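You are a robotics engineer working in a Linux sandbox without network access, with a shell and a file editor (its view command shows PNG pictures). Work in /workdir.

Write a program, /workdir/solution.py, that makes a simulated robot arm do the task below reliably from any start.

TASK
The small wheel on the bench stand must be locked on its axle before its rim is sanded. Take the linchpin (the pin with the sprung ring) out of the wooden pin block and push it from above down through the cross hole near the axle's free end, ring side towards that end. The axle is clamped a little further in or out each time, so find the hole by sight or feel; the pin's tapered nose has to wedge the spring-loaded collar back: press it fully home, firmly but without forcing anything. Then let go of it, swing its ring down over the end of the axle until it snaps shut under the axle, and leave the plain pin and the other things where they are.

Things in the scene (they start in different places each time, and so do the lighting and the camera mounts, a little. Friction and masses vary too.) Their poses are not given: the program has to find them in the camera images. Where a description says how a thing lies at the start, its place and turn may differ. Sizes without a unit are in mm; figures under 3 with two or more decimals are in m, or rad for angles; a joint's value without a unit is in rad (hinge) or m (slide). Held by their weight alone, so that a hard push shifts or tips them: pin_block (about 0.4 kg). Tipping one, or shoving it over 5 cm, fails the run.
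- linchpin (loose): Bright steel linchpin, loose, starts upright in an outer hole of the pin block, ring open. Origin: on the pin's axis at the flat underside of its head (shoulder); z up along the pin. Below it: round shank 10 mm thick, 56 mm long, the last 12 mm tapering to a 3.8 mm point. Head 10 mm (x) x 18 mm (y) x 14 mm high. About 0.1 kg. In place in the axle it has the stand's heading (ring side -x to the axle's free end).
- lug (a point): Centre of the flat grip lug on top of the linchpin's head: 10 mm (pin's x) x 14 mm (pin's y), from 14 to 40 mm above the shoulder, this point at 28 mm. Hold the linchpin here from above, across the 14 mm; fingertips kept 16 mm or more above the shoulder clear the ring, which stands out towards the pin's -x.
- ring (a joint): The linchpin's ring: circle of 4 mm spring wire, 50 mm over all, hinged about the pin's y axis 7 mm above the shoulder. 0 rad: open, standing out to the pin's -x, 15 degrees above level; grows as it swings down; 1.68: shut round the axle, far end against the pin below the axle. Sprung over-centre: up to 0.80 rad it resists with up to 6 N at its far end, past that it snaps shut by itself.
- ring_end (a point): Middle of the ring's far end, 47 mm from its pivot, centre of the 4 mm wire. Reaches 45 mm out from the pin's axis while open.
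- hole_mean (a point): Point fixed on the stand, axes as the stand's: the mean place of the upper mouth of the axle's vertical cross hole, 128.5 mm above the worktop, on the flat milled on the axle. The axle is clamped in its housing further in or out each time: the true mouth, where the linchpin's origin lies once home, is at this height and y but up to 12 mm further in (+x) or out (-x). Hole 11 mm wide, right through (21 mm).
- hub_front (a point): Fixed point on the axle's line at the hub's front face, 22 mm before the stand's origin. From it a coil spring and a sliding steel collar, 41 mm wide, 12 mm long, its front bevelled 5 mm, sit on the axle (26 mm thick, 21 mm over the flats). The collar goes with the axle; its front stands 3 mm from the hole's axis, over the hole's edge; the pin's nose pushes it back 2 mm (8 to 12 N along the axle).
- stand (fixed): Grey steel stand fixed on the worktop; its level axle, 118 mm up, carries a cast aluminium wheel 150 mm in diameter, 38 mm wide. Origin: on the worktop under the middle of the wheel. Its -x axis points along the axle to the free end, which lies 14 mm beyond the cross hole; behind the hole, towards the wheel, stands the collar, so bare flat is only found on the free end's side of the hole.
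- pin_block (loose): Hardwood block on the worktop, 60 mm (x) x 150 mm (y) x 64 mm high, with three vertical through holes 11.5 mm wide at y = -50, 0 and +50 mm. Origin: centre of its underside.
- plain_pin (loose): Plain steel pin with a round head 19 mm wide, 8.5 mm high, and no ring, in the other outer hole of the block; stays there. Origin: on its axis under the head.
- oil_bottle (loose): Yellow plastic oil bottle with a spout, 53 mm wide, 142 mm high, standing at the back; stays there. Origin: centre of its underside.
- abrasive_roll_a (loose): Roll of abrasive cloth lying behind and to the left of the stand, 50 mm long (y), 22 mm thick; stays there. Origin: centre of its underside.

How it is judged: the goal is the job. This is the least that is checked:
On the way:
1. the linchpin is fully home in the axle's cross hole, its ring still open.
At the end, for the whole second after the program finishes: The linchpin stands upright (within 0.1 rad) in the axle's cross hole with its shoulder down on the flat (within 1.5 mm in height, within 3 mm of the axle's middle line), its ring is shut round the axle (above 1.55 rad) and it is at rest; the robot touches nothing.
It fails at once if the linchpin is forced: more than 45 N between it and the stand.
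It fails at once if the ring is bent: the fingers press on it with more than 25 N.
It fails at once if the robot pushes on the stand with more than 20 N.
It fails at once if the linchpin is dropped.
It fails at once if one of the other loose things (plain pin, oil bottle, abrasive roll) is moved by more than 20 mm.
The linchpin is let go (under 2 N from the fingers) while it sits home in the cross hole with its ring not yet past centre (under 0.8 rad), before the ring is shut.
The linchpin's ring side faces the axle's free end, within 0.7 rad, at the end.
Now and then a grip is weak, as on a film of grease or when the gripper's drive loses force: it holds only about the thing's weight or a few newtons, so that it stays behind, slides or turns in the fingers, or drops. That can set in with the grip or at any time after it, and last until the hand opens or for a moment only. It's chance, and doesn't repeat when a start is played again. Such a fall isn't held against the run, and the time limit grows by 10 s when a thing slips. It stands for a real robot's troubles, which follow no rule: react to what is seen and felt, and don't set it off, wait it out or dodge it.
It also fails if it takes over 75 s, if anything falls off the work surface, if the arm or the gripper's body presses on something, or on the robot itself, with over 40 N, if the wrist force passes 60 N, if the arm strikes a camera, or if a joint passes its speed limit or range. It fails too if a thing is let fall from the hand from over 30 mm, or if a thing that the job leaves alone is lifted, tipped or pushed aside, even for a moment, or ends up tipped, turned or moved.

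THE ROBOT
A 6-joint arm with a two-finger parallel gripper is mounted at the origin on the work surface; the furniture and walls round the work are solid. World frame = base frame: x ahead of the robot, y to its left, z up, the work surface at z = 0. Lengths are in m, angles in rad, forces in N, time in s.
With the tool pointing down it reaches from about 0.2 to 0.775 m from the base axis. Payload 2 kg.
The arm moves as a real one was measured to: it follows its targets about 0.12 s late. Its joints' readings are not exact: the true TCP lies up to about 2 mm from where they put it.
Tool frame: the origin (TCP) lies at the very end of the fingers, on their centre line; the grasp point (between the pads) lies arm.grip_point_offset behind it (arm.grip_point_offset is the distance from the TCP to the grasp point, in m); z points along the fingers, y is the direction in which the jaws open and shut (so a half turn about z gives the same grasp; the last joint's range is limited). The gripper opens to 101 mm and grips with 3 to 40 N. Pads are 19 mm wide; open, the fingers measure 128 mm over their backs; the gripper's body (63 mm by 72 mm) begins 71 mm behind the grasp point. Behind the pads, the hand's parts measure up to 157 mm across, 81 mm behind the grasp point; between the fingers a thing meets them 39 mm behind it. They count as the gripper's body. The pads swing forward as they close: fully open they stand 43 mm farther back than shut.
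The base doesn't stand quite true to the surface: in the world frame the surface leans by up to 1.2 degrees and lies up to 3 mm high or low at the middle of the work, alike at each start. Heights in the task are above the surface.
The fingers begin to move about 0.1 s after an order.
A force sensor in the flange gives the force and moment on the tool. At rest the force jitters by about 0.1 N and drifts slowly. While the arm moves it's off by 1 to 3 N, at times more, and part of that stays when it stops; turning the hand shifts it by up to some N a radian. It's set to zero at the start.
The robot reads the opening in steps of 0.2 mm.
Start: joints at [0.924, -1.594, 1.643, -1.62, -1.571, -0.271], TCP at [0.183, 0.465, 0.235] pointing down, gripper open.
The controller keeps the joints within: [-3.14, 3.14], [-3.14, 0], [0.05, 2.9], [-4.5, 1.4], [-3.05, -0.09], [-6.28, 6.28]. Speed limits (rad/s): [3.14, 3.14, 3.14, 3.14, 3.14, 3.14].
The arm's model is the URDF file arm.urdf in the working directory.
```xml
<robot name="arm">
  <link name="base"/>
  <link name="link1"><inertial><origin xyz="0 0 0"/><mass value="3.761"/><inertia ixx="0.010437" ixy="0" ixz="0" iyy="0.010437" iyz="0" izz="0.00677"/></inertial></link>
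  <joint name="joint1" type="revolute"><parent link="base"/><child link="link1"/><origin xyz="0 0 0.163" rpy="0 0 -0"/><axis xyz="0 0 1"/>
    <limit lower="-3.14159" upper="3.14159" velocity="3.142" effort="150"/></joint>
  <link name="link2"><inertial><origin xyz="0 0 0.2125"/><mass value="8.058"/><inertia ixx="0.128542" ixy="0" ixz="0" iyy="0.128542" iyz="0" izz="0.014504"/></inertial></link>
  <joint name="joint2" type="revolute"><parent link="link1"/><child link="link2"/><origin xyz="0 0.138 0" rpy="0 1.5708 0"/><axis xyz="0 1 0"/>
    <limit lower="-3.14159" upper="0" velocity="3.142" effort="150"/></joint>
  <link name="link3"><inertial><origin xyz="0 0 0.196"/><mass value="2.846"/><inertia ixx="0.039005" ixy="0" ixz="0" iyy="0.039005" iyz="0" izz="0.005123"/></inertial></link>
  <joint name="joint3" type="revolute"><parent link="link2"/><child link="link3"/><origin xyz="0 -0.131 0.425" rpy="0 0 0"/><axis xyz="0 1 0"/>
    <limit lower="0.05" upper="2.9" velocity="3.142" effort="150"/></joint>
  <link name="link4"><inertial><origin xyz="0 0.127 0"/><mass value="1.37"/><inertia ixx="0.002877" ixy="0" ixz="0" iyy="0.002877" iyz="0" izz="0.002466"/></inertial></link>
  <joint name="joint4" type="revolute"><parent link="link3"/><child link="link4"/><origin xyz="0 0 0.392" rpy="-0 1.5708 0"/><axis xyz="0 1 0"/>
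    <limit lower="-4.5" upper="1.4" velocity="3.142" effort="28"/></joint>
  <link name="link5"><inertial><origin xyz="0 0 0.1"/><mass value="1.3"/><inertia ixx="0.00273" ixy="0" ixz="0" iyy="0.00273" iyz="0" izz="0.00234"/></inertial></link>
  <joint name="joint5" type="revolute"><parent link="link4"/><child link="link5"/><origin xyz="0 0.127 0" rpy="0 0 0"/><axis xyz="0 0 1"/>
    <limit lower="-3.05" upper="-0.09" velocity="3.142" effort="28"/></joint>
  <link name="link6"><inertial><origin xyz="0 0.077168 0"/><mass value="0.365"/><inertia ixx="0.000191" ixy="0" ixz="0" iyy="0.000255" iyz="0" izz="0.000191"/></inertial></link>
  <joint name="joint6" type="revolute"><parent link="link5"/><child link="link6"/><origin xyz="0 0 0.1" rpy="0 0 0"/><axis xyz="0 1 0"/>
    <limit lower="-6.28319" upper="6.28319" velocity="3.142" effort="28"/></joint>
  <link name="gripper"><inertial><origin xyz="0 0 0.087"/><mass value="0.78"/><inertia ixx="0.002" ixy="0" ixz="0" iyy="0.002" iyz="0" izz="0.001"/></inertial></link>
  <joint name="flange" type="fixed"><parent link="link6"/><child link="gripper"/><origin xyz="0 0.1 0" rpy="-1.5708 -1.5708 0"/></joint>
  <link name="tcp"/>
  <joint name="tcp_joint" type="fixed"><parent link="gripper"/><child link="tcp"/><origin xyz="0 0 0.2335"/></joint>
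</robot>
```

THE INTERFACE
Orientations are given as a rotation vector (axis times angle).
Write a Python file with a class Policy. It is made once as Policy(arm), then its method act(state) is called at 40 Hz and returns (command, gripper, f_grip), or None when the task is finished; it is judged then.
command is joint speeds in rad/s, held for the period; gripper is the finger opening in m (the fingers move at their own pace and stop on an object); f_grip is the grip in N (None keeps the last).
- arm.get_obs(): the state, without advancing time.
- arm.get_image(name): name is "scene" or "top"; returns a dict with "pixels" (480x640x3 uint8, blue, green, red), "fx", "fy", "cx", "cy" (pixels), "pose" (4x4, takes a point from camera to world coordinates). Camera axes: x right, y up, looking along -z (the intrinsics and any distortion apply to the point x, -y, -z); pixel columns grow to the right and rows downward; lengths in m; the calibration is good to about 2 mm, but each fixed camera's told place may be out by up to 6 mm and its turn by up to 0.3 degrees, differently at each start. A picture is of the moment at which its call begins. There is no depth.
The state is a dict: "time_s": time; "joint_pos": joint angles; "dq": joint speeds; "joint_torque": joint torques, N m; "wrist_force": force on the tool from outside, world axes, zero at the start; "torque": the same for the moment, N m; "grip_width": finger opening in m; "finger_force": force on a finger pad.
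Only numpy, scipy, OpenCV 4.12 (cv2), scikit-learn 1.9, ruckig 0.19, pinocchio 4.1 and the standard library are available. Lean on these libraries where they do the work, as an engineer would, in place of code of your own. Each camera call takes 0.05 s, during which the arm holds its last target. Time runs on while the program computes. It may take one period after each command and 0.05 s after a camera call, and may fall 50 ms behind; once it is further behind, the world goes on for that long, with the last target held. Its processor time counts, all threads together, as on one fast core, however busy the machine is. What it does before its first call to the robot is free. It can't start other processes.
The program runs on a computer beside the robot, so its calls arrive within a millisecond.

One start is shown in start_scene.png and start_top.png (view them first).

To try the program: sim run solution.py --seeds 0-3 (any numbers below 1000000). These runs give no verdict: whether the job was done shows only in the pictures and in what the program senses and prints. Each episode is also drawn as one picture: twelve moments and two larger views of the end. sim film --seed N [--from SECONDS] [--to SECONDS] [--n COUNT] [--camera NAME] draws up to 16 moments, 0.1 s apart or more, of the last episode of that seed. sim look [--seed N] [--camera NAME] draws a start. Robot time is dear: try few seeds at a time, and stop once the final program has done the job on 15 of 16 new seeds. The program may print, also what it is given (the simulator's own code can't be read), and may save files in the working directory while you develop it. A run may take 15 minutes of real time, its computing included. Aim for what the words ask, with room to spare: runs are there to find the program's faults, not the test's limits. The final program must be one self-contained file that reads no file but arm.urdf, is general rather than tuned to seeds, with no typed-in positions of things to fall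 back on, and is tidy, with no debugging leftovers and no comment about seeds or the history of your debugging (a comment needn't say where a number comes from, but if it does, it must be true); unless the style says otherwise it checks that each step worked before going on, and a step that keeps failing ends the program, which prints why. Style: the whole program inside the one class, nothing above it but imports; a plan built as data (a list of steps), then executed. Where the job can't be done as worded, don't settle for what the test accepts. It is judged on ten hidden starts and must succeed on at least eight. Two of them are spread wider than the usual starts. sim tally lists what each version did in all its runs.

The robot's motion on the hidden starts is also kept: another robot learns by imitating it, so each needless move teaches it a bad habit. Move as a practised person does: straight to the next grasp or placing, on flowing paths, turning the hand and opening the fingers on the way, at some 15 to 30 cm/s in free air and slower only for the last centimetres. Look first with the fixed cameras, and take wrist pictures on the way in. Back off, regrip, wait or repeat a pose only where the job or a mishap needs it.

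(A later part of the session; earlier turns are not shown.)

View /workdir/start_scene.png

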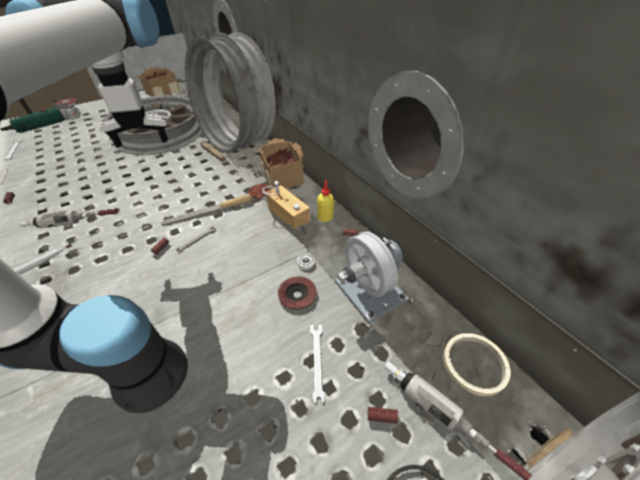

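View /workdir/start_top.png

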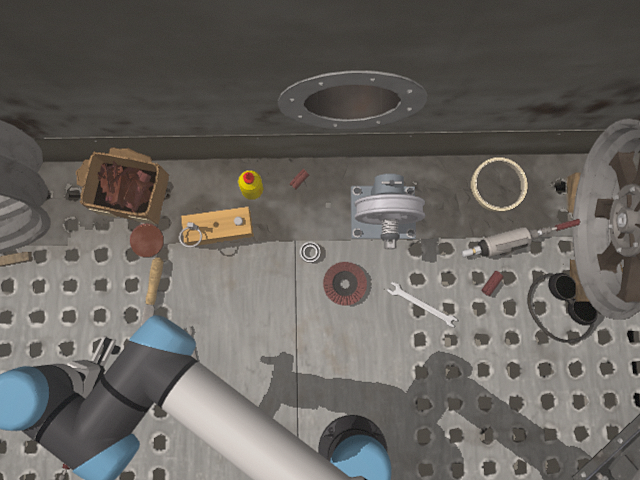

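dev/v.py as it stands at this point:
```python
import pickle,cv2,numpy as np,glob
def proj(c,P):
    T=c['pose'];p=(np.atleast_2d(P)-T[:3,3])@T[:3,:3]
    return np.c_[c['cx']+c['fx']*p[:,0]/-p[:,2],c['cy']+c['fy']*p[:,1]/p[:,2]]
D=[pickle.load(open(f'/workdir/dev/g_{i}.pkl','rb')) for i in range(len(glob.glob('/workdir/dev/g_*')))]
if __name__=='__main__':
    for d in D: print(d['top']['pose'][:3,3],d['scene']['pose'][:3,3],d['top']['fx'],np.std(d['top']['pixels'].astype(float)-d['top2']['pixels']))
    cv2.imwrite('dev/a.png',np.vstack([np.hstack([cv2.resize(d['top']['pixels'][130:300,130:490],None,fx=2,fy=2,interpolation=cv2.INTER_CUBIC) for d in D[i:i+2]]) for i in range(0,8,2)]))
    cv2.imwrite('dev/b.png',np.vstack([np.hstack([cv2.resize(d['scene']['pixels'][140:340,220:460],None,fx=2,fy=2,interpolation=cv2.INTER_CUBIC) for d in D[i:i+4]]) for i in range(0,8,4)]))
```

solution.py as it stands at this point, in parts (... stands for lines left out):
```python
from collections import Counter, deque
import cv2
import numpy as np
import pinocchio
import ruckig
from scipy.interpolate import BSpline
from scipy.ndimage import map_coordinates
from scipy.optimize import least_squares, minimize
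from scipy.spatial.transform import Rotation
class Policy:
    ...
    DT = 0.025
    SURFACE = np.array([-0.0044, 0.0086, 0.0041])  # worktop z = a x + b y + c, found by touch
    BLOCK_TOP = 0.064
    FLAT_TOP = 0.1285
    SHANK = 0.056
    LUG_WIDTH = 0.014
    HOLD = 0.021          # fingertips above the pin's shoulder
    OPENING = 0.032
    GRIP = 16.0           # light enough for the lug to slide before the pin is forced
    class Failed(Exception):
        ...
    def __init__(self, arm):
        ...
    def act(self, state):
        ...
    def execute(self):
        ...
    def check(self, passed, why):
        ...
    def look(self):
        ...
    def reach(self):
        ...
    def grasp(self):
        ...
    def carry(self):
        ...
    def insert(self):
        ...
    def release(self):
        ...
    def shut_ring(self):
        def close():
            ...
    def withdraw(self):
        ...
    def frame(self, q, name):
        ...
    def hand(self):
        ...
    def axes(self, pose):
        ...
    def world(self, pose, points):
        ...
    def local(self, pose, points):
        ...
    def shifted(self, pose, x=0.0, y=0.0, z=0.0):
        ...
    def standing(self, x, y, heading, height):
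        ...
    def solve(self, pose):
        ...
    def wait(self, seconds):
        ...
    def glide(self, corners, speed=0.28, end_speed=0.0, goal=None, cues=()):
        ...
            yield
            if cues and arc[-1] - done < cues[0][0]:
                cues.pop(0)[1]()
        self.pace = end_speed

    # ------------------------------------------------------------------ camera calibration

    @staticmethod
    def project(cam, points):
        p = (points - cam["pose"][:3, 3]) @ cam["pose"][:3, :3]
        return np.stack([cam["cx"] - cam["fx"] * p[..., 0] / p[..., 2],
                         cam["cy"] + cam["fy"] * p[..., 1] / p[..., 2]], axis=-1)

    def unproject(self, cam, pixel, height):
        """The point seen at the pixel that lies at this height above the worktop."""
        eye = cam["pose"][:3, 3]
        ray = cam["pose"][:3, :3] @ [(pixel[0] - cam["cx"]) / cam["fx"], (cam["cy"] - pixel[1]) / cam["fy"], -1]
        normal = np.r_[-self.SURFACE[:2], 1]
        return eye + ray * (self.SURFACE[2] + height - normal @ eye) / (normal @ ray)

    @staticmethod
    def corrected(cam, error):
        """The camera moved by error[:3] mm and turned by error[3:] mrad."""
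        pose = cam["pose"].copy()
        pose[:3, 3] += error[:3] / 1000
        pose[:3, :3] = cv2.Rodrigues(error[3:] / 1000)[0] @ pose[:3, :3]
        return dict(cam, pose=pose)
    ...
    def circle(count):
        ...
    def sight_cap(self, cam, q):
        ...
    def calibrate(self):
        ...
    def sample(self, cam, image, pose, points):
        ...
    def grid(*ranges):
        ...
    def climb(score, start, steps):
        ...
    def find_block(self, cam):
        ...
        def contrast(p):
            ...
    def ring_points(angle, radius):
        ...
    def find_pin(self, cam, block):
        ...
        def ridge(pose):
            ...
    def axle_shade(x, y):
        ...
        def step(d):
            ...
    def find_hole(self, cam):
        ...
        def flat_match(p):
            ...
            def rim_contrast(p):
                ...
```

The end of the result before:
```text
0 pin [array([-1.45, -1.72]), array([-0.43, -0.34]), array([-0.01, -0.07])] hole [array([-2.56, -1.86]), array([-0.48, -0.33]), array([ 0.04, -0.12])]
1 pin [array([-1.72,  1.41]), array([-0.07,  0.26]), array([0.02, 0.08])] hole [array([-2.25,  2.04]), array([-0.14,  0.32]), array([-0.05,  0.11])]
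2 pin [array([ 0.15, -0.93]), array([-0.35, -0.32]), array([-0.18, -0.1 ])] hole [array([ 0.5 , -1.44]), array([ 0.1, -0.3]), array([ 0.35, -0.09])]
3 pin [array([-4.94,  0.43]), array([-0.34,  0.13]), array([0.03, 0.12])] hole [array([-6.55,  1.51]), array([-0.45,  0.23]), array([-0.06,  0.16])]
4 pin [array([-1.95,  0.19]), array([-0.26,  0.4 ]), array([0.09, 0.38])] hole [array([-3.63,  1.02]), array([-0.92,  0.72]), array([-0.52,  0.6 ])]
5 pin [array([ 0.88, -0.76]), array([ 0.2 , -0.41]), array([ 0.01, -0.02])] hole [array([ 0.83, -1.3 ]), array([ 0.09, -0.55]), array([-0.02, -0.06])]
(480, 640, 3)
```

```bash
cd /workdir; cat > dev/off2.py <<'E'
import sys,time; sys.path.insert(0,'dev'); sys.path.insert(0,'.')
from v import *; from solution import Policy
np.set_printoptions(precision=3,suppress=True,linewidth=150)
P=Policy(None);T=[]
oc=P.climb;S=[]
def cl(*a):
    r=oc(*a);S.append(round(float(r[1]),2));return r
P.climb=cl
for f in sorted(glob.glob('dev/looks/*.png')):
    c=dict(D[0]['top'],pixels=cv2.imread(f));c['pose']=c['pose'].copy();c['pose'][2,3]=1.408;S.clear();im=c['pixels'].copy()
    try:
        b=P.find_block(c);p=P.find_pin(c,b);h,g=P.find_hole(c);print(f[-7:-4],p[[0,1,3]],round(p[3]-b[3],2),h[[0,1,3]],round(g,3),S)
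        for u in np.r_[P.project(c,P.world(p,P.ring_points(0,.023)[::3])),P.project(c,P.world(h,np.array([[0,0,0],[-.03,0,0],[-.04,0,0]])))]: cv2.circle(im,tuple(np.round(u).astype(int)),1,(0,0,255),-1)
    except P.Failed as e: print(f,e,S)
    T.append(im[120:320,130:510])
cv2.imwrite('dev/a.png',np.vstack([np.hstack(T[i:i+5]) for i in range(0,40,5)]))
E
python dev/off2.py
```

View /workdir/dev/a.png

```text
100 [0.391 0.332 0.378] 3.02 [ 0.524 -0.036 -0.351] 0.064 [53.31, 4.4, 0.98, 49.93, 0.98]
101 [0.421 0.347 0.018] 0.12 [ 0.497 -0.116  0.05 ] 0.08 [48.78, 5.11, 0.96, 58.71, 0.96]
102 [ 0.522  0.226 -0.182] -0.14 [ 0.482 -0.008 -0.136] 0.073 [44.59, 3.24, 0.93, 45.47, 0.93]
103 [0.452 0.276 0.858] 3.27 [ 0.469 -0.116  0.294] 0.061 [47.96, 4.77, 0.96, 59.01, 0.96]
104 [ 0.519  0.311 -0.142] -0.05 [ 0.524 -0.049 -0.276] 0.084 [40.84, 3.78, 0.96, 52.34, 0.96]
105 [0.449 0.188 0.458] 3.28 [0.505 0.021 0.031] 0.076 [52.23, 4.68, 0.97, 44.79, 0.97]
106 [ 0.464  0.394 -0.582] -0.32 [ 0.514 -0.158 -0.029] 0.067 [36.12, 2.3, 0.89, 57.84, 0.88]
107 [0.49  0.261 0.058] 2.97 [ 0.483 -0.138  0.217] 0.076 [47.51, 0.97, 52.67, 0.97]
108 [ 0.552  0.121 -0.102] 0.0 [ 0.524 -0.079 -0.127] 0.07 [47.4, 0.96, 57.17, 0.96]
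109 [ 0.349  0.356 -0.022] 3.09 [ 0.464  0.059 -0.176] 0.082 [48.7, 3.8, 0.95, 55.17, 0.95]
110 [ 0.393  0.328 -0.142] 2.95 [ 0.413 -0.136  0.011] 0.085 [44.49, 3.43, 0.86, 55.55, 0.86]
dev/looks/111.png the axle's cross hole is not in sight [36.8, 0.5, 0.59, 0.67, 0.56, 0.43, 0.64, 0.63, 0.63]
112 [ 0.508  0.262 -0.302] 0.08 [ 0.45  -0.004 -0.363] 0.074 [38.64, 4.01, 0.9, 51.18, 0.9]
113 [ 0.541  0.27  -0.262] 0.03 [ 0.46  -0.137  0.074] 0.082 [41.39, 0.92, 54.99, 0.92]
114 [ 0.556  0.105 -0.422] -0.3 [ 0.505 -0.179  0.154] 0.081 [43.82, 5.12, 0.98, 57.9, 0.98]
115 [ 0.399  0.309 -0.422] -0.2 [ 0.496 -0.106  0.259] 0.084 [47.26, 4.7, 0.97, 59.14, 0.97]
116 [ 0.525  0.287 -0.182] 2.95 [ 0.424 -0.093  0.325] 0.071 [45.2, 4.08, 0.84, 59.74, 0.83]
117 [ 0.592  0.225 -0.182] -0.11 [ 0.508 -0.159 -0.159] 0.079 [40.23, 7.32, 0.94, 55.23, 0.94]
118 [0.581 0.179 0.818] 3.31 [ 0.507  0.01  -0.262] 0.075 [46.35, 4.01, 0.97, 55.35, 0.97]
119 [ 0.594  0.389 -0.062] 0.23 [ 0.514 -0.012 -0.26 ] 0.081 [43.84, 0.96, 54.32, 0.96]
120 [0.559 0.375 0.218] 3.09 [ 0.53  -0.164  0.176] 0.071 [46.1, 4.25, 0.97, 59.7, 0.97]
121 [0.41  0.359 0.338] 3.26 [ 0.504 -0.037  0.072] 0.066 [40.49, 2.97, 0.93, 55.98, 0.93]
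122 [ 0.504  0.21  -0.702] 0.1 [ 0.526 -0.121 -0.183] 0.082 [38.64, 0.97, 52.95, 0.97]
123 [ 0.506  0.189 -0.302] -0.18 [ 0.519 -0.152 -0.205] 0.078 [48.43, 4.24, 0.96, 53.87, 0.96]
124 [ 0.391  0.23  -0.182] 2.88 [ 0.486 -0.076  0.206] 0.085 [53.1, 4.38, 0.96, 53.38, 0.96]
125 [0.502 0.312 0.538] 3.26 [ 0.528 -0.092 -0.262] 0.076 [52.98, 2.7, 0.98, 51.83, 0.98]
126 [ 0.504  0.324 -0.062] 2.85 [ 0.47  -0.107  0.408] 0.068 [43.49, 3.23, 0.97, 55.83, 0.97]
127 [0.53  0.241 0.018] 2.89 [ 0.49  -0.07   0.334] 0.076 [46.08, 0.94, 49.25, 0.94]
128 [0.509 0.29  0.418] 3.05 [ 0.463 -0.031 -0.065] 0.072 [44.6, 4.0, 0.89, 60.0, 0.89]
129 [0.578 0.19  0.098] 0.34 [ 0.409 -0.095  0.287] 0.067 [40.97, 0.61, 0.58, 0.55, 0.54, 0.69, 0.81, 54.74, 0.8]
130 [ 0.593  0.218 -0.182] 0.16 [ 0.49  -0.127 -0.059] 0.069 [44.85, 3.95, 0.94, 57.17, 0.94]
131 [ 0.491  0.309 -0.062] 0.17 [ 0.515 -0.062 -0.295] 0.07 [45.44, 0.97, 47.16, 0.97]
132 [0.559 0.297 0.738] 3.43 [ 0.505 -0.001  0.296] 0.066 [39.9, 0.9, 59.46, 0.89]
133 [0.516 0.158 0.218] 3.26 [ 0.526 -0.096  0.045] 0.063 [46.5, 5.32, 0.97, 54.22, 0.97]
134 [ 0.503  0.147 -0.142] -0.1 [ 0.508 -0.128  0.241] 0.077 [48.91, 4.61, 0.95, 60.0, 0.95]
135 [0.508 0.224 0.178] 2.91 [ 0.522 -0.161  0.407] 0.07 [52.15, 3.14, 0.95, 57.16, 0.95]
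136 [ 0.484  0.238 -0.222] 2.89 [ 0.443 -0.046 -0.144] 0.077 [48.0, 4.55, 0.96, 54.18, 0.95]
137 [0.401 0.309 0.418] 3.32 [ 0.542 -0.147  0.142] 0.065 [53.7, 4.13, 0.97, 58.73, 0.97]
138 [ 0.538  0.289 -0.782] -0.16 [ 0.504 -0.063  0.348] 0.065 [41.1, 3.39, 0.96, 54.22, 0.96]
139 [ 0.446  0.202 -0.062] 2.88 [ 0.433 -0.002 -0.396] 0.063 [49.45, 2.74, 0.89, 60.0, 0.89]
```

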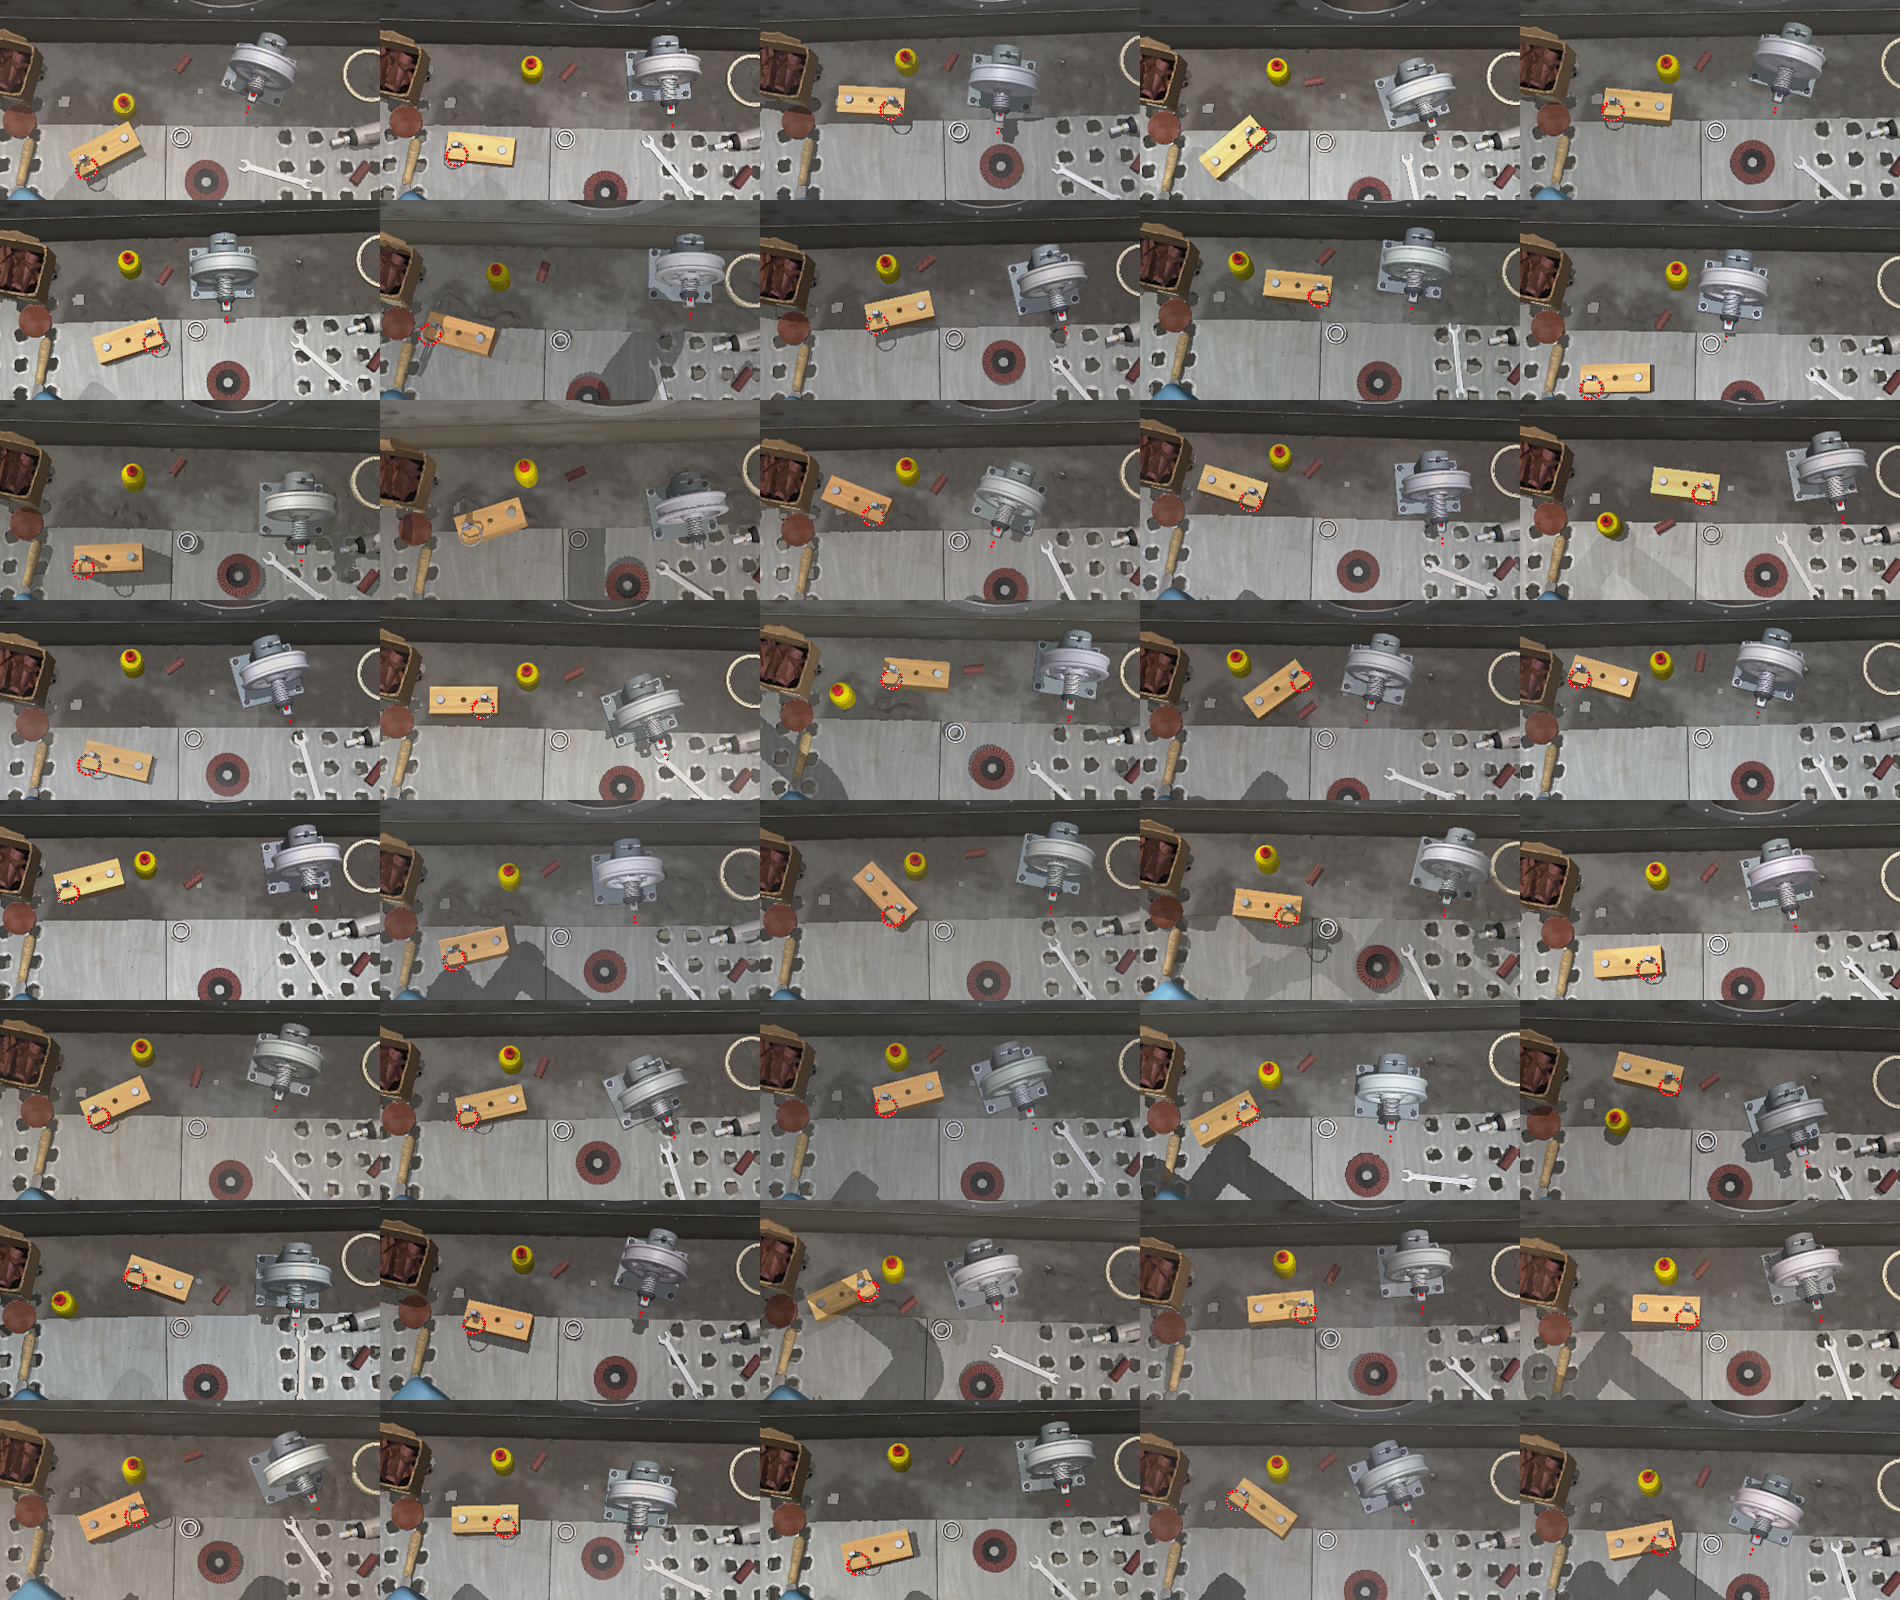

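```bash
cd /workdir; for i in $(seq 140 199); do f=$(sim look --seed $i --camera top | awk '{print $2}'); mv $f dev/looks/$i.png; done; python dev/off2.py | awk '/sight|not in/ || /0\.[78][0-9]*\]$/'; python - <<'E'
import cv2,numpy as np
T=[]
for s,u,v in [(111,318,135),(129,285,138),(116,283,145),(110,302,148),(106,310,100),(139,237,135),(128,250,125),(132,240,107)]:
    im=cv2.imread('dev/looks/%d.png'%s);u+=130;v+=120
    T.append(cv2.resize(im[v-65:v+15,u-45:u+35],None,fx=6,fy=6,interpolation=cv2.INTER_CUBIC))
cv2.imwrite('dev/b.png',np.vstack([np.hstack(T[:4]),np.hstack(T[4:])]))
E
```

View /workdir/dev/b.png

```text
106 [ 0.464  0.394 -0.582] -0.32 [ 0.514 -0.158 -0.029] 0.067 [36.12, 2.3, 0.89, 57.84, 0.88]
110 [ 0.393  0.328 -0.142] 2.95 [ 0.413 -0.136  0.011] 0.085 [44.49, 3.43, 0.86, 55.55, 0.86]
dev/looks/111.png the axle's cross hole is not in sight [36.8, 0.5, 0.59, 0.67, 0.56, 0.43, 0.64, 0.63, 0.63]
116 [ 0.525  0.287 -0.182] 2.95 [ 0.424 -0.093  0.325] 0.071 [45.2, 4.08, 0.84, 59.74, 0.83]
128 [0.509 0.29  0.418] 3.05 [ 0.463 -0.031 -0.065] 0.072 [44.6, 4.0, 0.89, 60.0, 0.89]
129 [0.578 0.19  0.098] 0.34 [ 0.409 -0.095  0.287] 0.067 [40.97, 0.61, 0.58, 0.55, 0.54, 0.69, 0.81, 54.74, 0.8]
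132 [0.559 0.297 0.738] 3.43 [ 0.505 -0.001  0.296] 0.066 [39.9, 0.9, 59.46, 0.89]
139 [ 0.446  0.202 -0.062] 2.88 [ 0.433 -0.002 -0.396] 0.063 [49.45, 2.74, 0.89, 60.0, 0.89]
dev/looks/140.png the axle's cross hole is not in sight [31.83, 0.76, 0.62, 0.55, 0.58, 0.65, 0.68, 0.46, 0.59]
142 [ 0.432  0.37  -0.182] 0.18 [ 0.402 -0.178  0.359] 0.075 [49.95, 4.18, 0.87, 58.57, 0.87]
dev/looks/151.png the axle's cross hole is not in sight [37.4, 5.18, 0.52, 0.57, 0.62, 0.56, 0.42, 0.59, 0.45, 0.5]
154 [0.518 0.183 0.698] 3.46 [ 0.429 -0.138 -0.288] 0.073 [31.89, 0.82, 56.57, 0.82]
155 [0.425 0.271 0.978] 3.34 [ 0.398 -0.127  0.081] 0.075 [36.99, 3.9, 0.83, 60.0, 0.82]
dev/looks/162.png the axle's cross hole is not in sight [35.74, 0.54, 0.7, 0.63, 0.63, 0.55, 0.72, 0.5, 0.46]
177 [0.421 0.252 0.178] 3.05 [ 0.436 -0.151  0.039] 0.064 [45.73, 0.85, 58.2, 0.83]
181 [0.419 0.333 0.618] 3.4 [ 0.403 -0.132  0.067] 0.079 [52.02, 3.77, 0.83, 57.81, 0.82]
184 [0.396 0.347 0.218] 3.17 [ 0.406 -0.174  0.171] 0.066 [38.02, 0.82, 58.82, 0.82]
187 [ 0.509  0.18  -0.702] 0.02 [ 0.461 -0.043 -0.184] 0.077 [36.42, 2.43, 0.88, 55.29, 0.87]
188 [ 0.545  0.234 -0.742] -0.21 [ 0.463 -0.061  0.1  ] 0.064 [44.29, 4.18, 0.89, 55.32, 0.88]
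```

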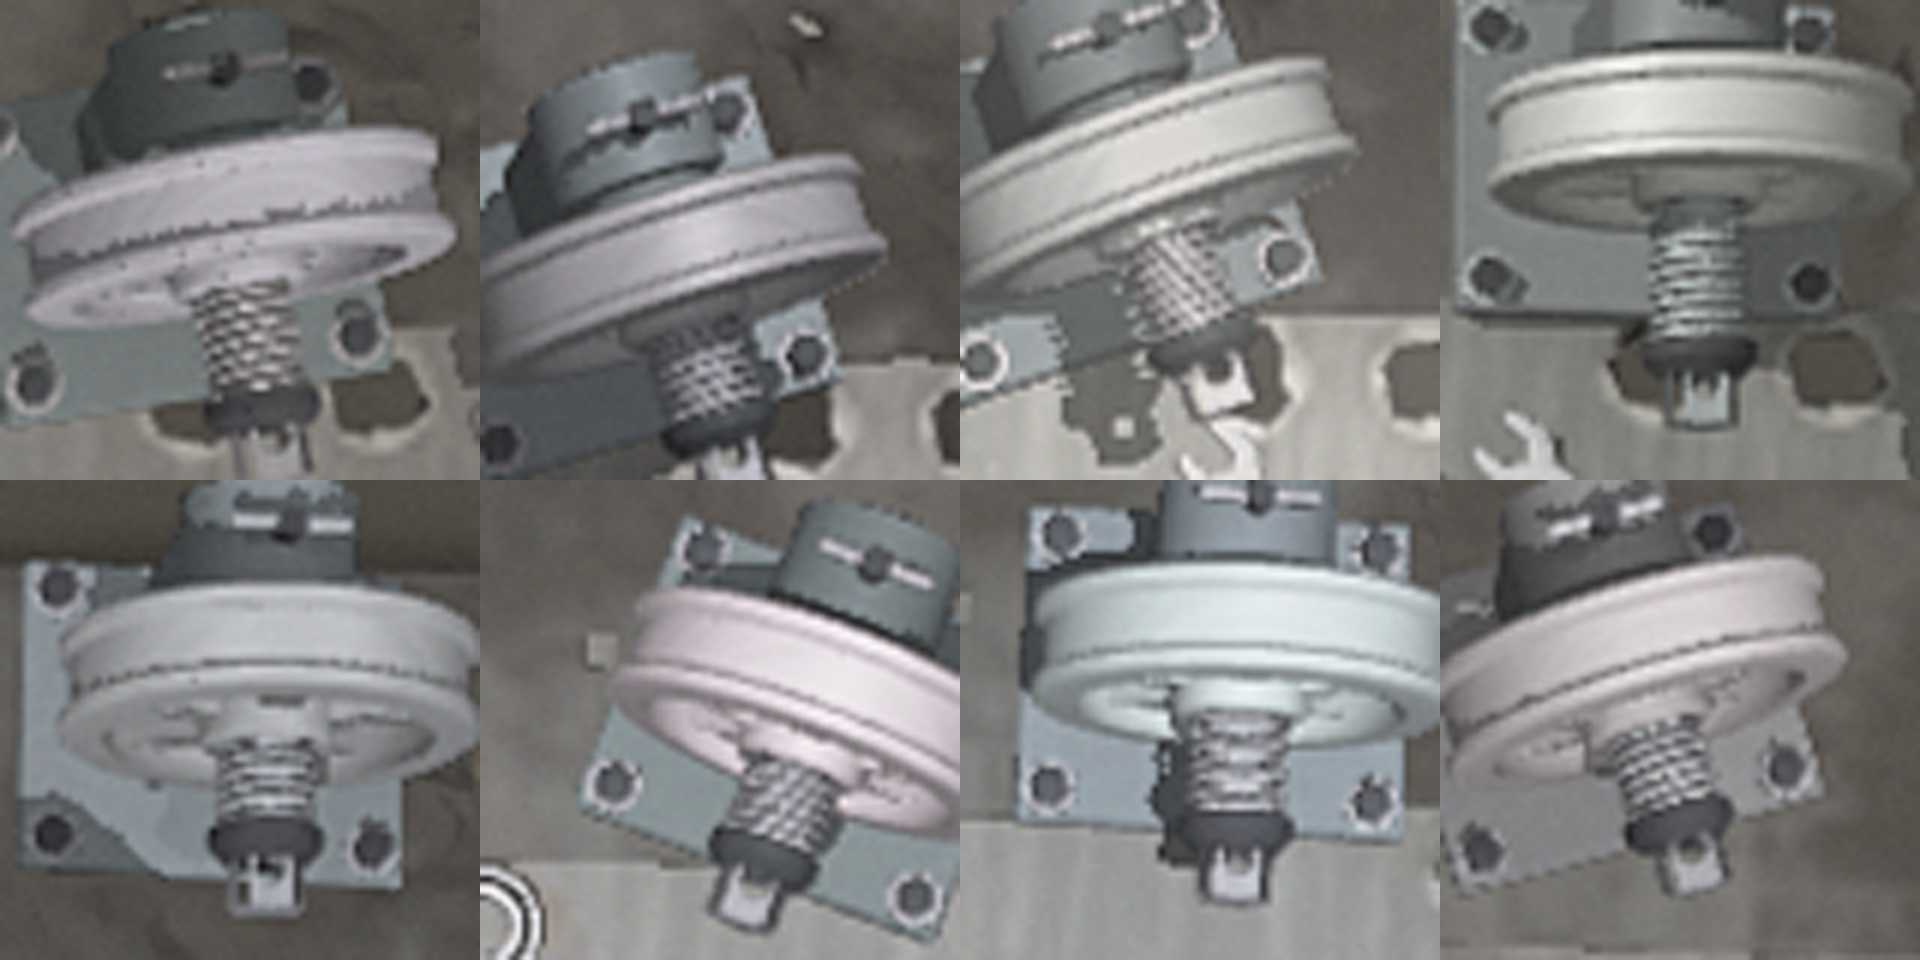

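```bash
cd /workdir; cp solution.py dev/v1.py; python - <<'E'
s=open('solution.py').read()
a=s.index("    @staticmethod\n    def axle_shade")
s=s[:a]+'''    def guess_holes(self, cam, grey):
        """Likely (x, y, heading) of the hole: a dark collar between a brighter flat, spring and wheel."""
        pitch = 0.0025
        xs, ys, patch = np.arange(0.2, 0.8, pitch), np.arange(-0.5, 0.5, pitch), np.arange(-40, 41) * pitch
        plan = self.sample(cam, grey, self.standing(0, 0, 0, self.FLAT_TOP), self.grid(xs, ys, [0])).reshape(len(xs), -1)
        parts = [(0.007, 0.015, 0.016), (-0.013, -0.005, 0.006), (0.019, 0.029, 0.013), (0.078, 0.092, 0.03)]
        headings, scores = np.arange(-1.2, 1.3, 0.2), []
        for heading in headings:
            x, y, _ = self.local(np.r_[0, 0, 0, heading], self.grid(patch, patch, [0])).T.reshape(3, len(patch), -1)
            means = []
            for near, far, half_width in parts:
                part = np.uint8((x > near) & (x < far) & (abs(y) < half_width))
                left, top, width, height = cv2.boundingRect(part)
                mean = cv2.filter2D(plan, -1, part[top:top + height, left:left + width] / part.sum(), anchor=(0, 0))
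                means.append(np.roll(mean, (40 - top, 40 - left), axis=(0, 1)))
            scores.append(np.min(means[1:], axis=0) / (means[0] + 10))
        scores = np.array(scores)
        score = scores.max(axis=0)
        peaks = np.argwhere(score == cv2.dilate(score, np.ones((9, 9))))
        return [np.array([xs[i], ys[j], headings[scores[:, i, j].argmax()]])
                for i, j in sorted(peaks, key=lambda p: -score[tuple(p)])[:12]]

    @staticmethod
    def axle_edges():
        """Points on the bright side and on the dark side of the edges round the hole, in its frame."""
        t, gap = np.linspace(-1, 1, 12), 0.0013
        one, zero = np.ones_like(t), np.zeros_like(t)
        sides = []
        for d in (gap, -gap):
            sides.append([
                np.c_[0.007 * t - 0.006, (0.0077 - d) * one, zero],                       # flat, left
                np.c_[0.007 * t - 0.006, (d - 0.0077) * one, zero],                       # flat, right
                np.c_[(d - 0.014) * one, 0.006 * t, zero],                                # flat, end
                np.c_[-(0.0055 + d) * np.cos(t), (0.0055 + d) * np.sin(t), zero],         # hole
                np.c_[(0.015 + d) * one, 0.0205 * np.sin(0.7 * t), 0.0205 * np.cos(0.7 * t) - 0.0105],  # collar, back
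            ])
        return np.array(sides)

    def find_hole(self, cam):
        """Pose of the cross hole's mouth, and its distance from the wheel's middle."""
        grey = cv2.cvtColor(cam["pixels"], cv2.COLOR_BGR2GRAY).astype(np.float32)
        axle = self.axle_edges()
        around = np.linspace(-1, 1, 31)
        rim = np.array([np.c_[np.full(31, x), 0.075 * np.sin(around), 0.075 * np.cos(around) - 0.0105] for x in (0.017, 0.021)])

        def contrast(place, edges, most):
            bright, dark = self.sample(cam, grey, self.standing(*place, self.FLAT_TOP), edges)
            return np.mean(np.tanh((bright - dark) / most))

        def fit_axle(x, y, heading, span):
            def score(p):
                return contrast([*p, heading], axle, 80)
            return self.climb(score, max([x, y] + self.grid(span, span), key=score), [0.0007, 0.0007])

        fits = []
        for x, y, heading in self.guess_holes(cam, grey):
            (x, y), seen = fit_axle(x, y, heading, [-0.002, 0, 0.002])
            if seen < 0.2:
                continue

            def score(p):
                return contrast([x, y, p[0]], rim + [p[1], 0, 0], 40)
            start = max(self.grid(heading + np.arange(-0.3, 0.31, 0.06), np.arange(0.059, 0.09, 0.003)), key=score)
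            (heading, gap), wheel_seen = self.climb(score, start, [0.02, 0.001])
            (x, y), seen = fit_axle(x, y, heading, [0])
            fits.append((seen * wheel_seen, self.standing(x, y, heading, self.FLAT_TOP), gap))
        self.dbg = [round(float(f[0]),2) for f in fits]
        quality, hole, gap = max(fits, key=lambda fit: fit[0], default=(0, None, None))
        self.check(quality > 0.15, "the axle's cross hole is not in sight")
        return hole, gap
'''
open('solution.py','w').write(s)
E
cat > dev/off3.py <<'E'
import sys,time; sys.path.insert(0,'dev'); sys.path.insert(0,'.')
from v import *; from solution import Policy; from v1 import Policy as P1
np.set_printoptions(precision=2,suppress=True,linewidth=150)
P=Policy(None);Q=P1(None);T=[];DD=[];hs=[]
for f in sorted(glob.glob('dev/looks/*.png')):
    c=dict(D[0]['top'],pixels=cv2.imread(f));c['pose']=c['pose'].copy();c['pose'][2,3]=1.408
    t=time.process_time()
    try: h,g=P.find_hole(c)
    except P.Failed as e: print(f,e,P.dbg);continue
    t=time.process_time()-t
    try: h1,_=Q.find_hole(c);d=np.r_[P.local(h1,h[:3])[:2]*1e3,h[3]-h1[3]];DD.append(d)
    except Q.Failed: d=np.full(3,9)
    if np.abs(d).max()>.7 or max(P.dbg)<.4 or P.dbg[0]!=max(P.dbg) or sorted([0]+P.dbg)[-2]>.2: print(f[-7:-4],d,P.dbg,round(t,2))
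    G=P.grid(np.linspace(.03,-.03,150),np.linspace(.03,-.03,150),[0.]);im=P.sample(c,c['pixels'][...,1].astype('f'),h,G).reshape(150,150);im[75,::3]=255;im[::3,75]=255
    T.append((max(P.dbg),im))
    b=P.find_block(c);u=P.project(c,P.world(b,np.array([[.018,.02,0],[.018,-.02,0]]))).astype(int);hs+=list(cv2.cvtColor(c['pixels'],cv2.COLOR_BGR2HSV)[u[:,1],u[:,0]])
print(np.mean(DD,0),np.std(DD,0),np.min(hs,0),np.max(hs,0))
T=[t[1] for t in sorted(T,key=lambda t:t[0])]
cv2.imwrite('dev/a.png',np.vstack([np.hstack(T[i:i+10]) for i in range(0,40,10)]).astype('u1'))
E
python dev/off3.py
```

View /workdir/dev/a.png

```text
dev/looks/100.png the axle's cross hole is not in sight [0.12, 0.06]
101 [ 0.33 -0.23  0.01] [0.11, 0.76, 0.06] 0.36
dev/looks/102.png the axle's cross hole is not in sight [0.1, 0.1, 0.07]
103 [ 0.46 -0.08 -0.  ] [0.13, 0.06, 0.04, 0.12, 0.71, 0.04] 0.33
dev/looks/104.png the axle's cross hole is not in sight [0.1, 0.06, 0.05]
dev/looks/105.png the axle's cross hole is not in sight [0.05, 0.03, 0.11, 0.12, 0.05, 0.08, 0.05, 0.03]
dev/looks/106.png the axle's cross hole is not in sight [0.09]
107 [ 0.49 -0.09 -0.  ] [0.08, 0.65] 0.33
dev/looks/108.png the axle's cross hole is not in sight [0.05, 0.09, 0.09]
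109 [ 0.43 -0.06 -0.  ] [0.11, 0.06, 0.64, 0.06] 0.48
110 [-0.04 -0.16 -0.01] [0.05, 0.49] 0.37
dev/looks/111.png the axle's cross hole is not in sight []
112 [ 0.01 -0.11  0.03] [0.08, 0.44] 0.38
113 [ 0.   -0.2  -0.01] [0.06, 0.12, 0.58] 0.38
dev/looks/114.png the axle's cross hole is not in sight [0.01, 0.13, 0.15, 0.03]
dev/looks/115.png the axle's cross hole is not in sight [0.05, 0.11, 0.03, 0.13, 0.04]
dev/looks/116.png the axle's cross hole is not in sight [0.07, 0.09, 0.06, 0.04]
117 [ 0.54 -0.05  0.  ] [0.05, 0.08, 0.61] 0.38
dev/looks/118.png the axle's cross hole is not in sight [0.11, 0.1]
dev/looks/120.png the axle's cross hole is not in sight [0.12, 0.08, 0.06, 0.04, 0.05, 0.05]
dev/looks/121.png the axle's cross hole is not in sight [0.08, 0.1, 0.06]
dev/looks/122.png the axle's cross hole is not in sight [0.1]
123 [ 0.3  -0.21  0.  ] [0.07, 0.61] 0.36
dev/looks/124.png the axle's cross hole is not in sight [0.1, 0.03, 0.06]
125 [ 0.34 -0.15 -0.01] [0.04, 0.02, 0.03, 0.08, 0.61] 0.37
126 [0.41 0.08 0.  ] [0.1, 0.66, 0.04, 0.1] 0.4
127 [ 0.57 -0.05 -0.  ] [0.05, 0.46] 0.4
dev/looks/128.png the axle's cross hole is not in sight [0.09, 0.06, 0.1, 0.08, 0.05, 0.06]
dev/looks/129.png the axle's cross hole is not in sight [0.08, 0.02, 0.06, 0.05]
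dev/looks/130.png the axle's cross hole is not in sight [0.11, 0.07, 0.12]
dev/looks/131.png the axle's cross hole is not in sight [0.1, 0.01]
dev/looks/132.png the axle's cross hole is not in sight [0.08, 0.07]
133 [ 0.25 -0.1   0.01] [0.08, 0.04, 0.58, 0.06, 0.08] 0.41
dev/looks/134.png the axle's cross hole is not in sight [0.09, 0.05, 0.07]
dev/looks/135.png the axle's cross hole is not in sight [0.11, 0.04]
136 [ -29.46 -333.78    0.21] [0.09, 0.2, 0.07] 0.39
137 [ 0.37 -0.09 -0.01] [0.06, 0.09, 0.71, 0.12, 0.06] 0.35
dev/looks/138.png the axle's cross hole is not in sight [0.05, 0.04]
dev/looks/139.png the axle's cross hole is not in sight [0.11, 0.15, 0.06, 0.02, 0.08, 0.06, 0.05, 0.08]
dev/looks/140.png the axle's cross hole is not in sight []
dev/looks/142.png the axle's cross hole is not in sight [0.07, 0.1, 0.09, 0.05, 0.03]
143 [ 0.11 -0.02  0.01] [0.03, 0.08, 0.5, 0.06] 0.42
dev/looks/144.png the axle's cross hole is not in sight [0.11, 0.02, 0.09, 0.08, 0.06]
145 [ 0.19 -0.06 -0.  ] [0.07, 0.59, 0.14] 0.37
dev/looks/146.png the axle's cross hole is not in sight [0.08, 0.04, 0.13]
147 [-164.84  -66.96   -0.04] [0.09, 0.06, 0.07, 0.22, 0.1] 0.38
dev/looks/148.png the axle's cross hole is not in sight [0.06, 0.09]
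dev/looks/149.png the axle's cross hole is not in sight [0.1, 0.1]
dev/looks/150.png the axle's cross hole is not in sight [0.09, 0.13, 0.07, 0.03]
dev/looks/151.png the axle's cross hole is not in sight [0.09]
152 [ 0.27 -0.25 -0.  ] [0.1, 0.67, 0.02] 0.35
153 [ 0.38 -0.08  0.01] [0.07, 0.08, 0.59] 0.36
dev/looks/154.png the axle's cross hole is not in sight [0.08, 0.04]
155 [ -59.68 -242.93   -0.02] [0.23, 0.06, 0.06, 0.1, 0.07] 0.41
156 [0.71 0.13 0.05] [0.09, 0.49] 0.36
157 [-0.04 -0.57 -0.01] [0.11, 0.59] 0.36
158 [-161.   -325.18    0.02] [0.1, 0.1, 0.15, 0.04] 0.37
dev/looks/159.png the axle's cross hole is not in sight [0.07, 0.09, 0.08]
160 [ 0.22 -0.23 -0.01] [0.08, 0.09, 0.63] 0.34
dev/looks/161.png the axle's cross hole is not in sight [0.1, 0.15, 0.03]
dev/looks/162.png the axle's cross hole is not in sight [0.06]
163 [ 0.68 -0.04  0.01] [0.06, 0.63] 0.35
dev/looks/164.png the axle's cross hole is not in sight [0.09, 0.1]
165 [ 0.26 -0.12  0.  ] [0.08, 0.6, 0.11] 0.33
dev/looks/166.png the axle's cross hole is not in sight [0.09, 0.09, 0.14, 0.07, 0.04, 0.06]
167 [-0.11 -0.27 -0.  ] [0.11, 0.06, 0.55, 0.04] 0.34
dev/looks/168.png the axle's cross hole is not in sight [0.11, 0.02]
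169 [ 0.45 -0.23  0.  ] [0.06, 0.11, 0.04, 0.03, 0.18, 0.06, 0.72, 0.08, 0.02] 0.33
170 [-264.06 -263.81   -0.36] [0.09, 0.19, 0.08] 0.35
171 [ 0.55 -0.16 -0.  ] [0.08, 0.58] 0.37
dev/looks/172.png the axle's cross hole is not in sight [0.08, 0.06]
dev/looks/173.png the axle's cross hole is not in sight [0.05]
dev/looks/174.png the axle's cross hole is not in sight [0.08]
dev/looks/175.png the axle's cross hole is not in sight [0.12]
dev/looks/176.png the axle's cross hole is not in sight [0.05, 0.03, 0.07, 0.1, 0.08, 0.05]
dev/looks/177.png the axle's cross hole is not in sight [0.1]
dev/looks/178.png the axle's cross hole is not in sight [0.1, 0.04, 0.06, 0.02, 0.06]
dev/looks/179.png the axle's cross hole is not in sight [0.08, 0.06]
dev/looks/180.png the axle's cross hole is not in sight [0.1, 0.12, 0.06]
dev/looks/181.png the axle's cross hole is not in sight [0.1, 0.09, 0.03, 0.02, 0.03]
182 [-0.04 -0.21  0.  ] [0.13, 0.75, 0.03, 0.11] 0.35
dev/looks/183.png the axle's cross hole is not in sight []
dev/looks/184.png the axle's cross hole is not in sight [0.09, 0.1]
dev/looks/185.png the axle's cross hole is not in sight [0.04, 0.08, 0.03]
dev/looks/186.png the axle's cross hole is not in sight [0.08, 0.1, 0.05, 0.02, 0.05, 0.07]
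dev/looks/187.png the axle's cross hole is not in sight [0.09]
dev/looks/188.png the axle's cross hole is not in sight [0.06, 0.07, 0.05, 0.07, 0.07, 0.05, 0.03]
dev/looks/189.png the axle's cross hole is not in sight [0.06, 0.09, 0.03, 0.06, 0.1]
dev/looks/190.png the axle's cross hole is not in sight [0.09, 0.07, 0.12]
191 [-0.08  0.12  0.03] [0.07, 0.49] 0.3
dev/looks/192.png the axle's cross hole is not in sight [0.11, 0.05]
dev/looks/193.png the axle's cross hole is not in sight [0.08, 0.11, 0.05, 0.07]
dev/looks/194.png the axle's cross hole is not in sight [0.09]
195 [ 0.45 -0.35 -0.01] [0.01, 0.09, 0.62] 0.32
196 [ 0.52  0.   -0.  ] [0.1, 0.75, 0.16] 0.38
197 [ 0.03 -0.01  0.  ] [0.08, 0.57, 0.09, 0.07] 0.41
dev/looks/198.png the axle's cross hole is not in sight [0.11]
199 [ 0.62 -0.14  0.03] [0.07, 0.4] 0.35
[-17.15 -31.73  -0.  ] [54.49 89.3   0.07] [ 10  13 119] [ 27 140 239]
Traceback (most recent call last):
  File "/workdir/dev/off3.py", line 19, in <module>
    cv2.imwrite('dev/a.png',np.vstack([np.hstack(T[i:i+10]) for i in range(0,40,10)]).astype('u1'))
                            ~~~~~~~~~^^^^^^^^^^^^^^^^^^^^^^^^^^^^^^^^^^^^^^^^^^^^^^^^
ValueError: all the input array dimensions except for the concatenation axis must match exactly, but along dimension 1, the array at index 0 has size 1500 and the array at index 3 has size 1350
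```

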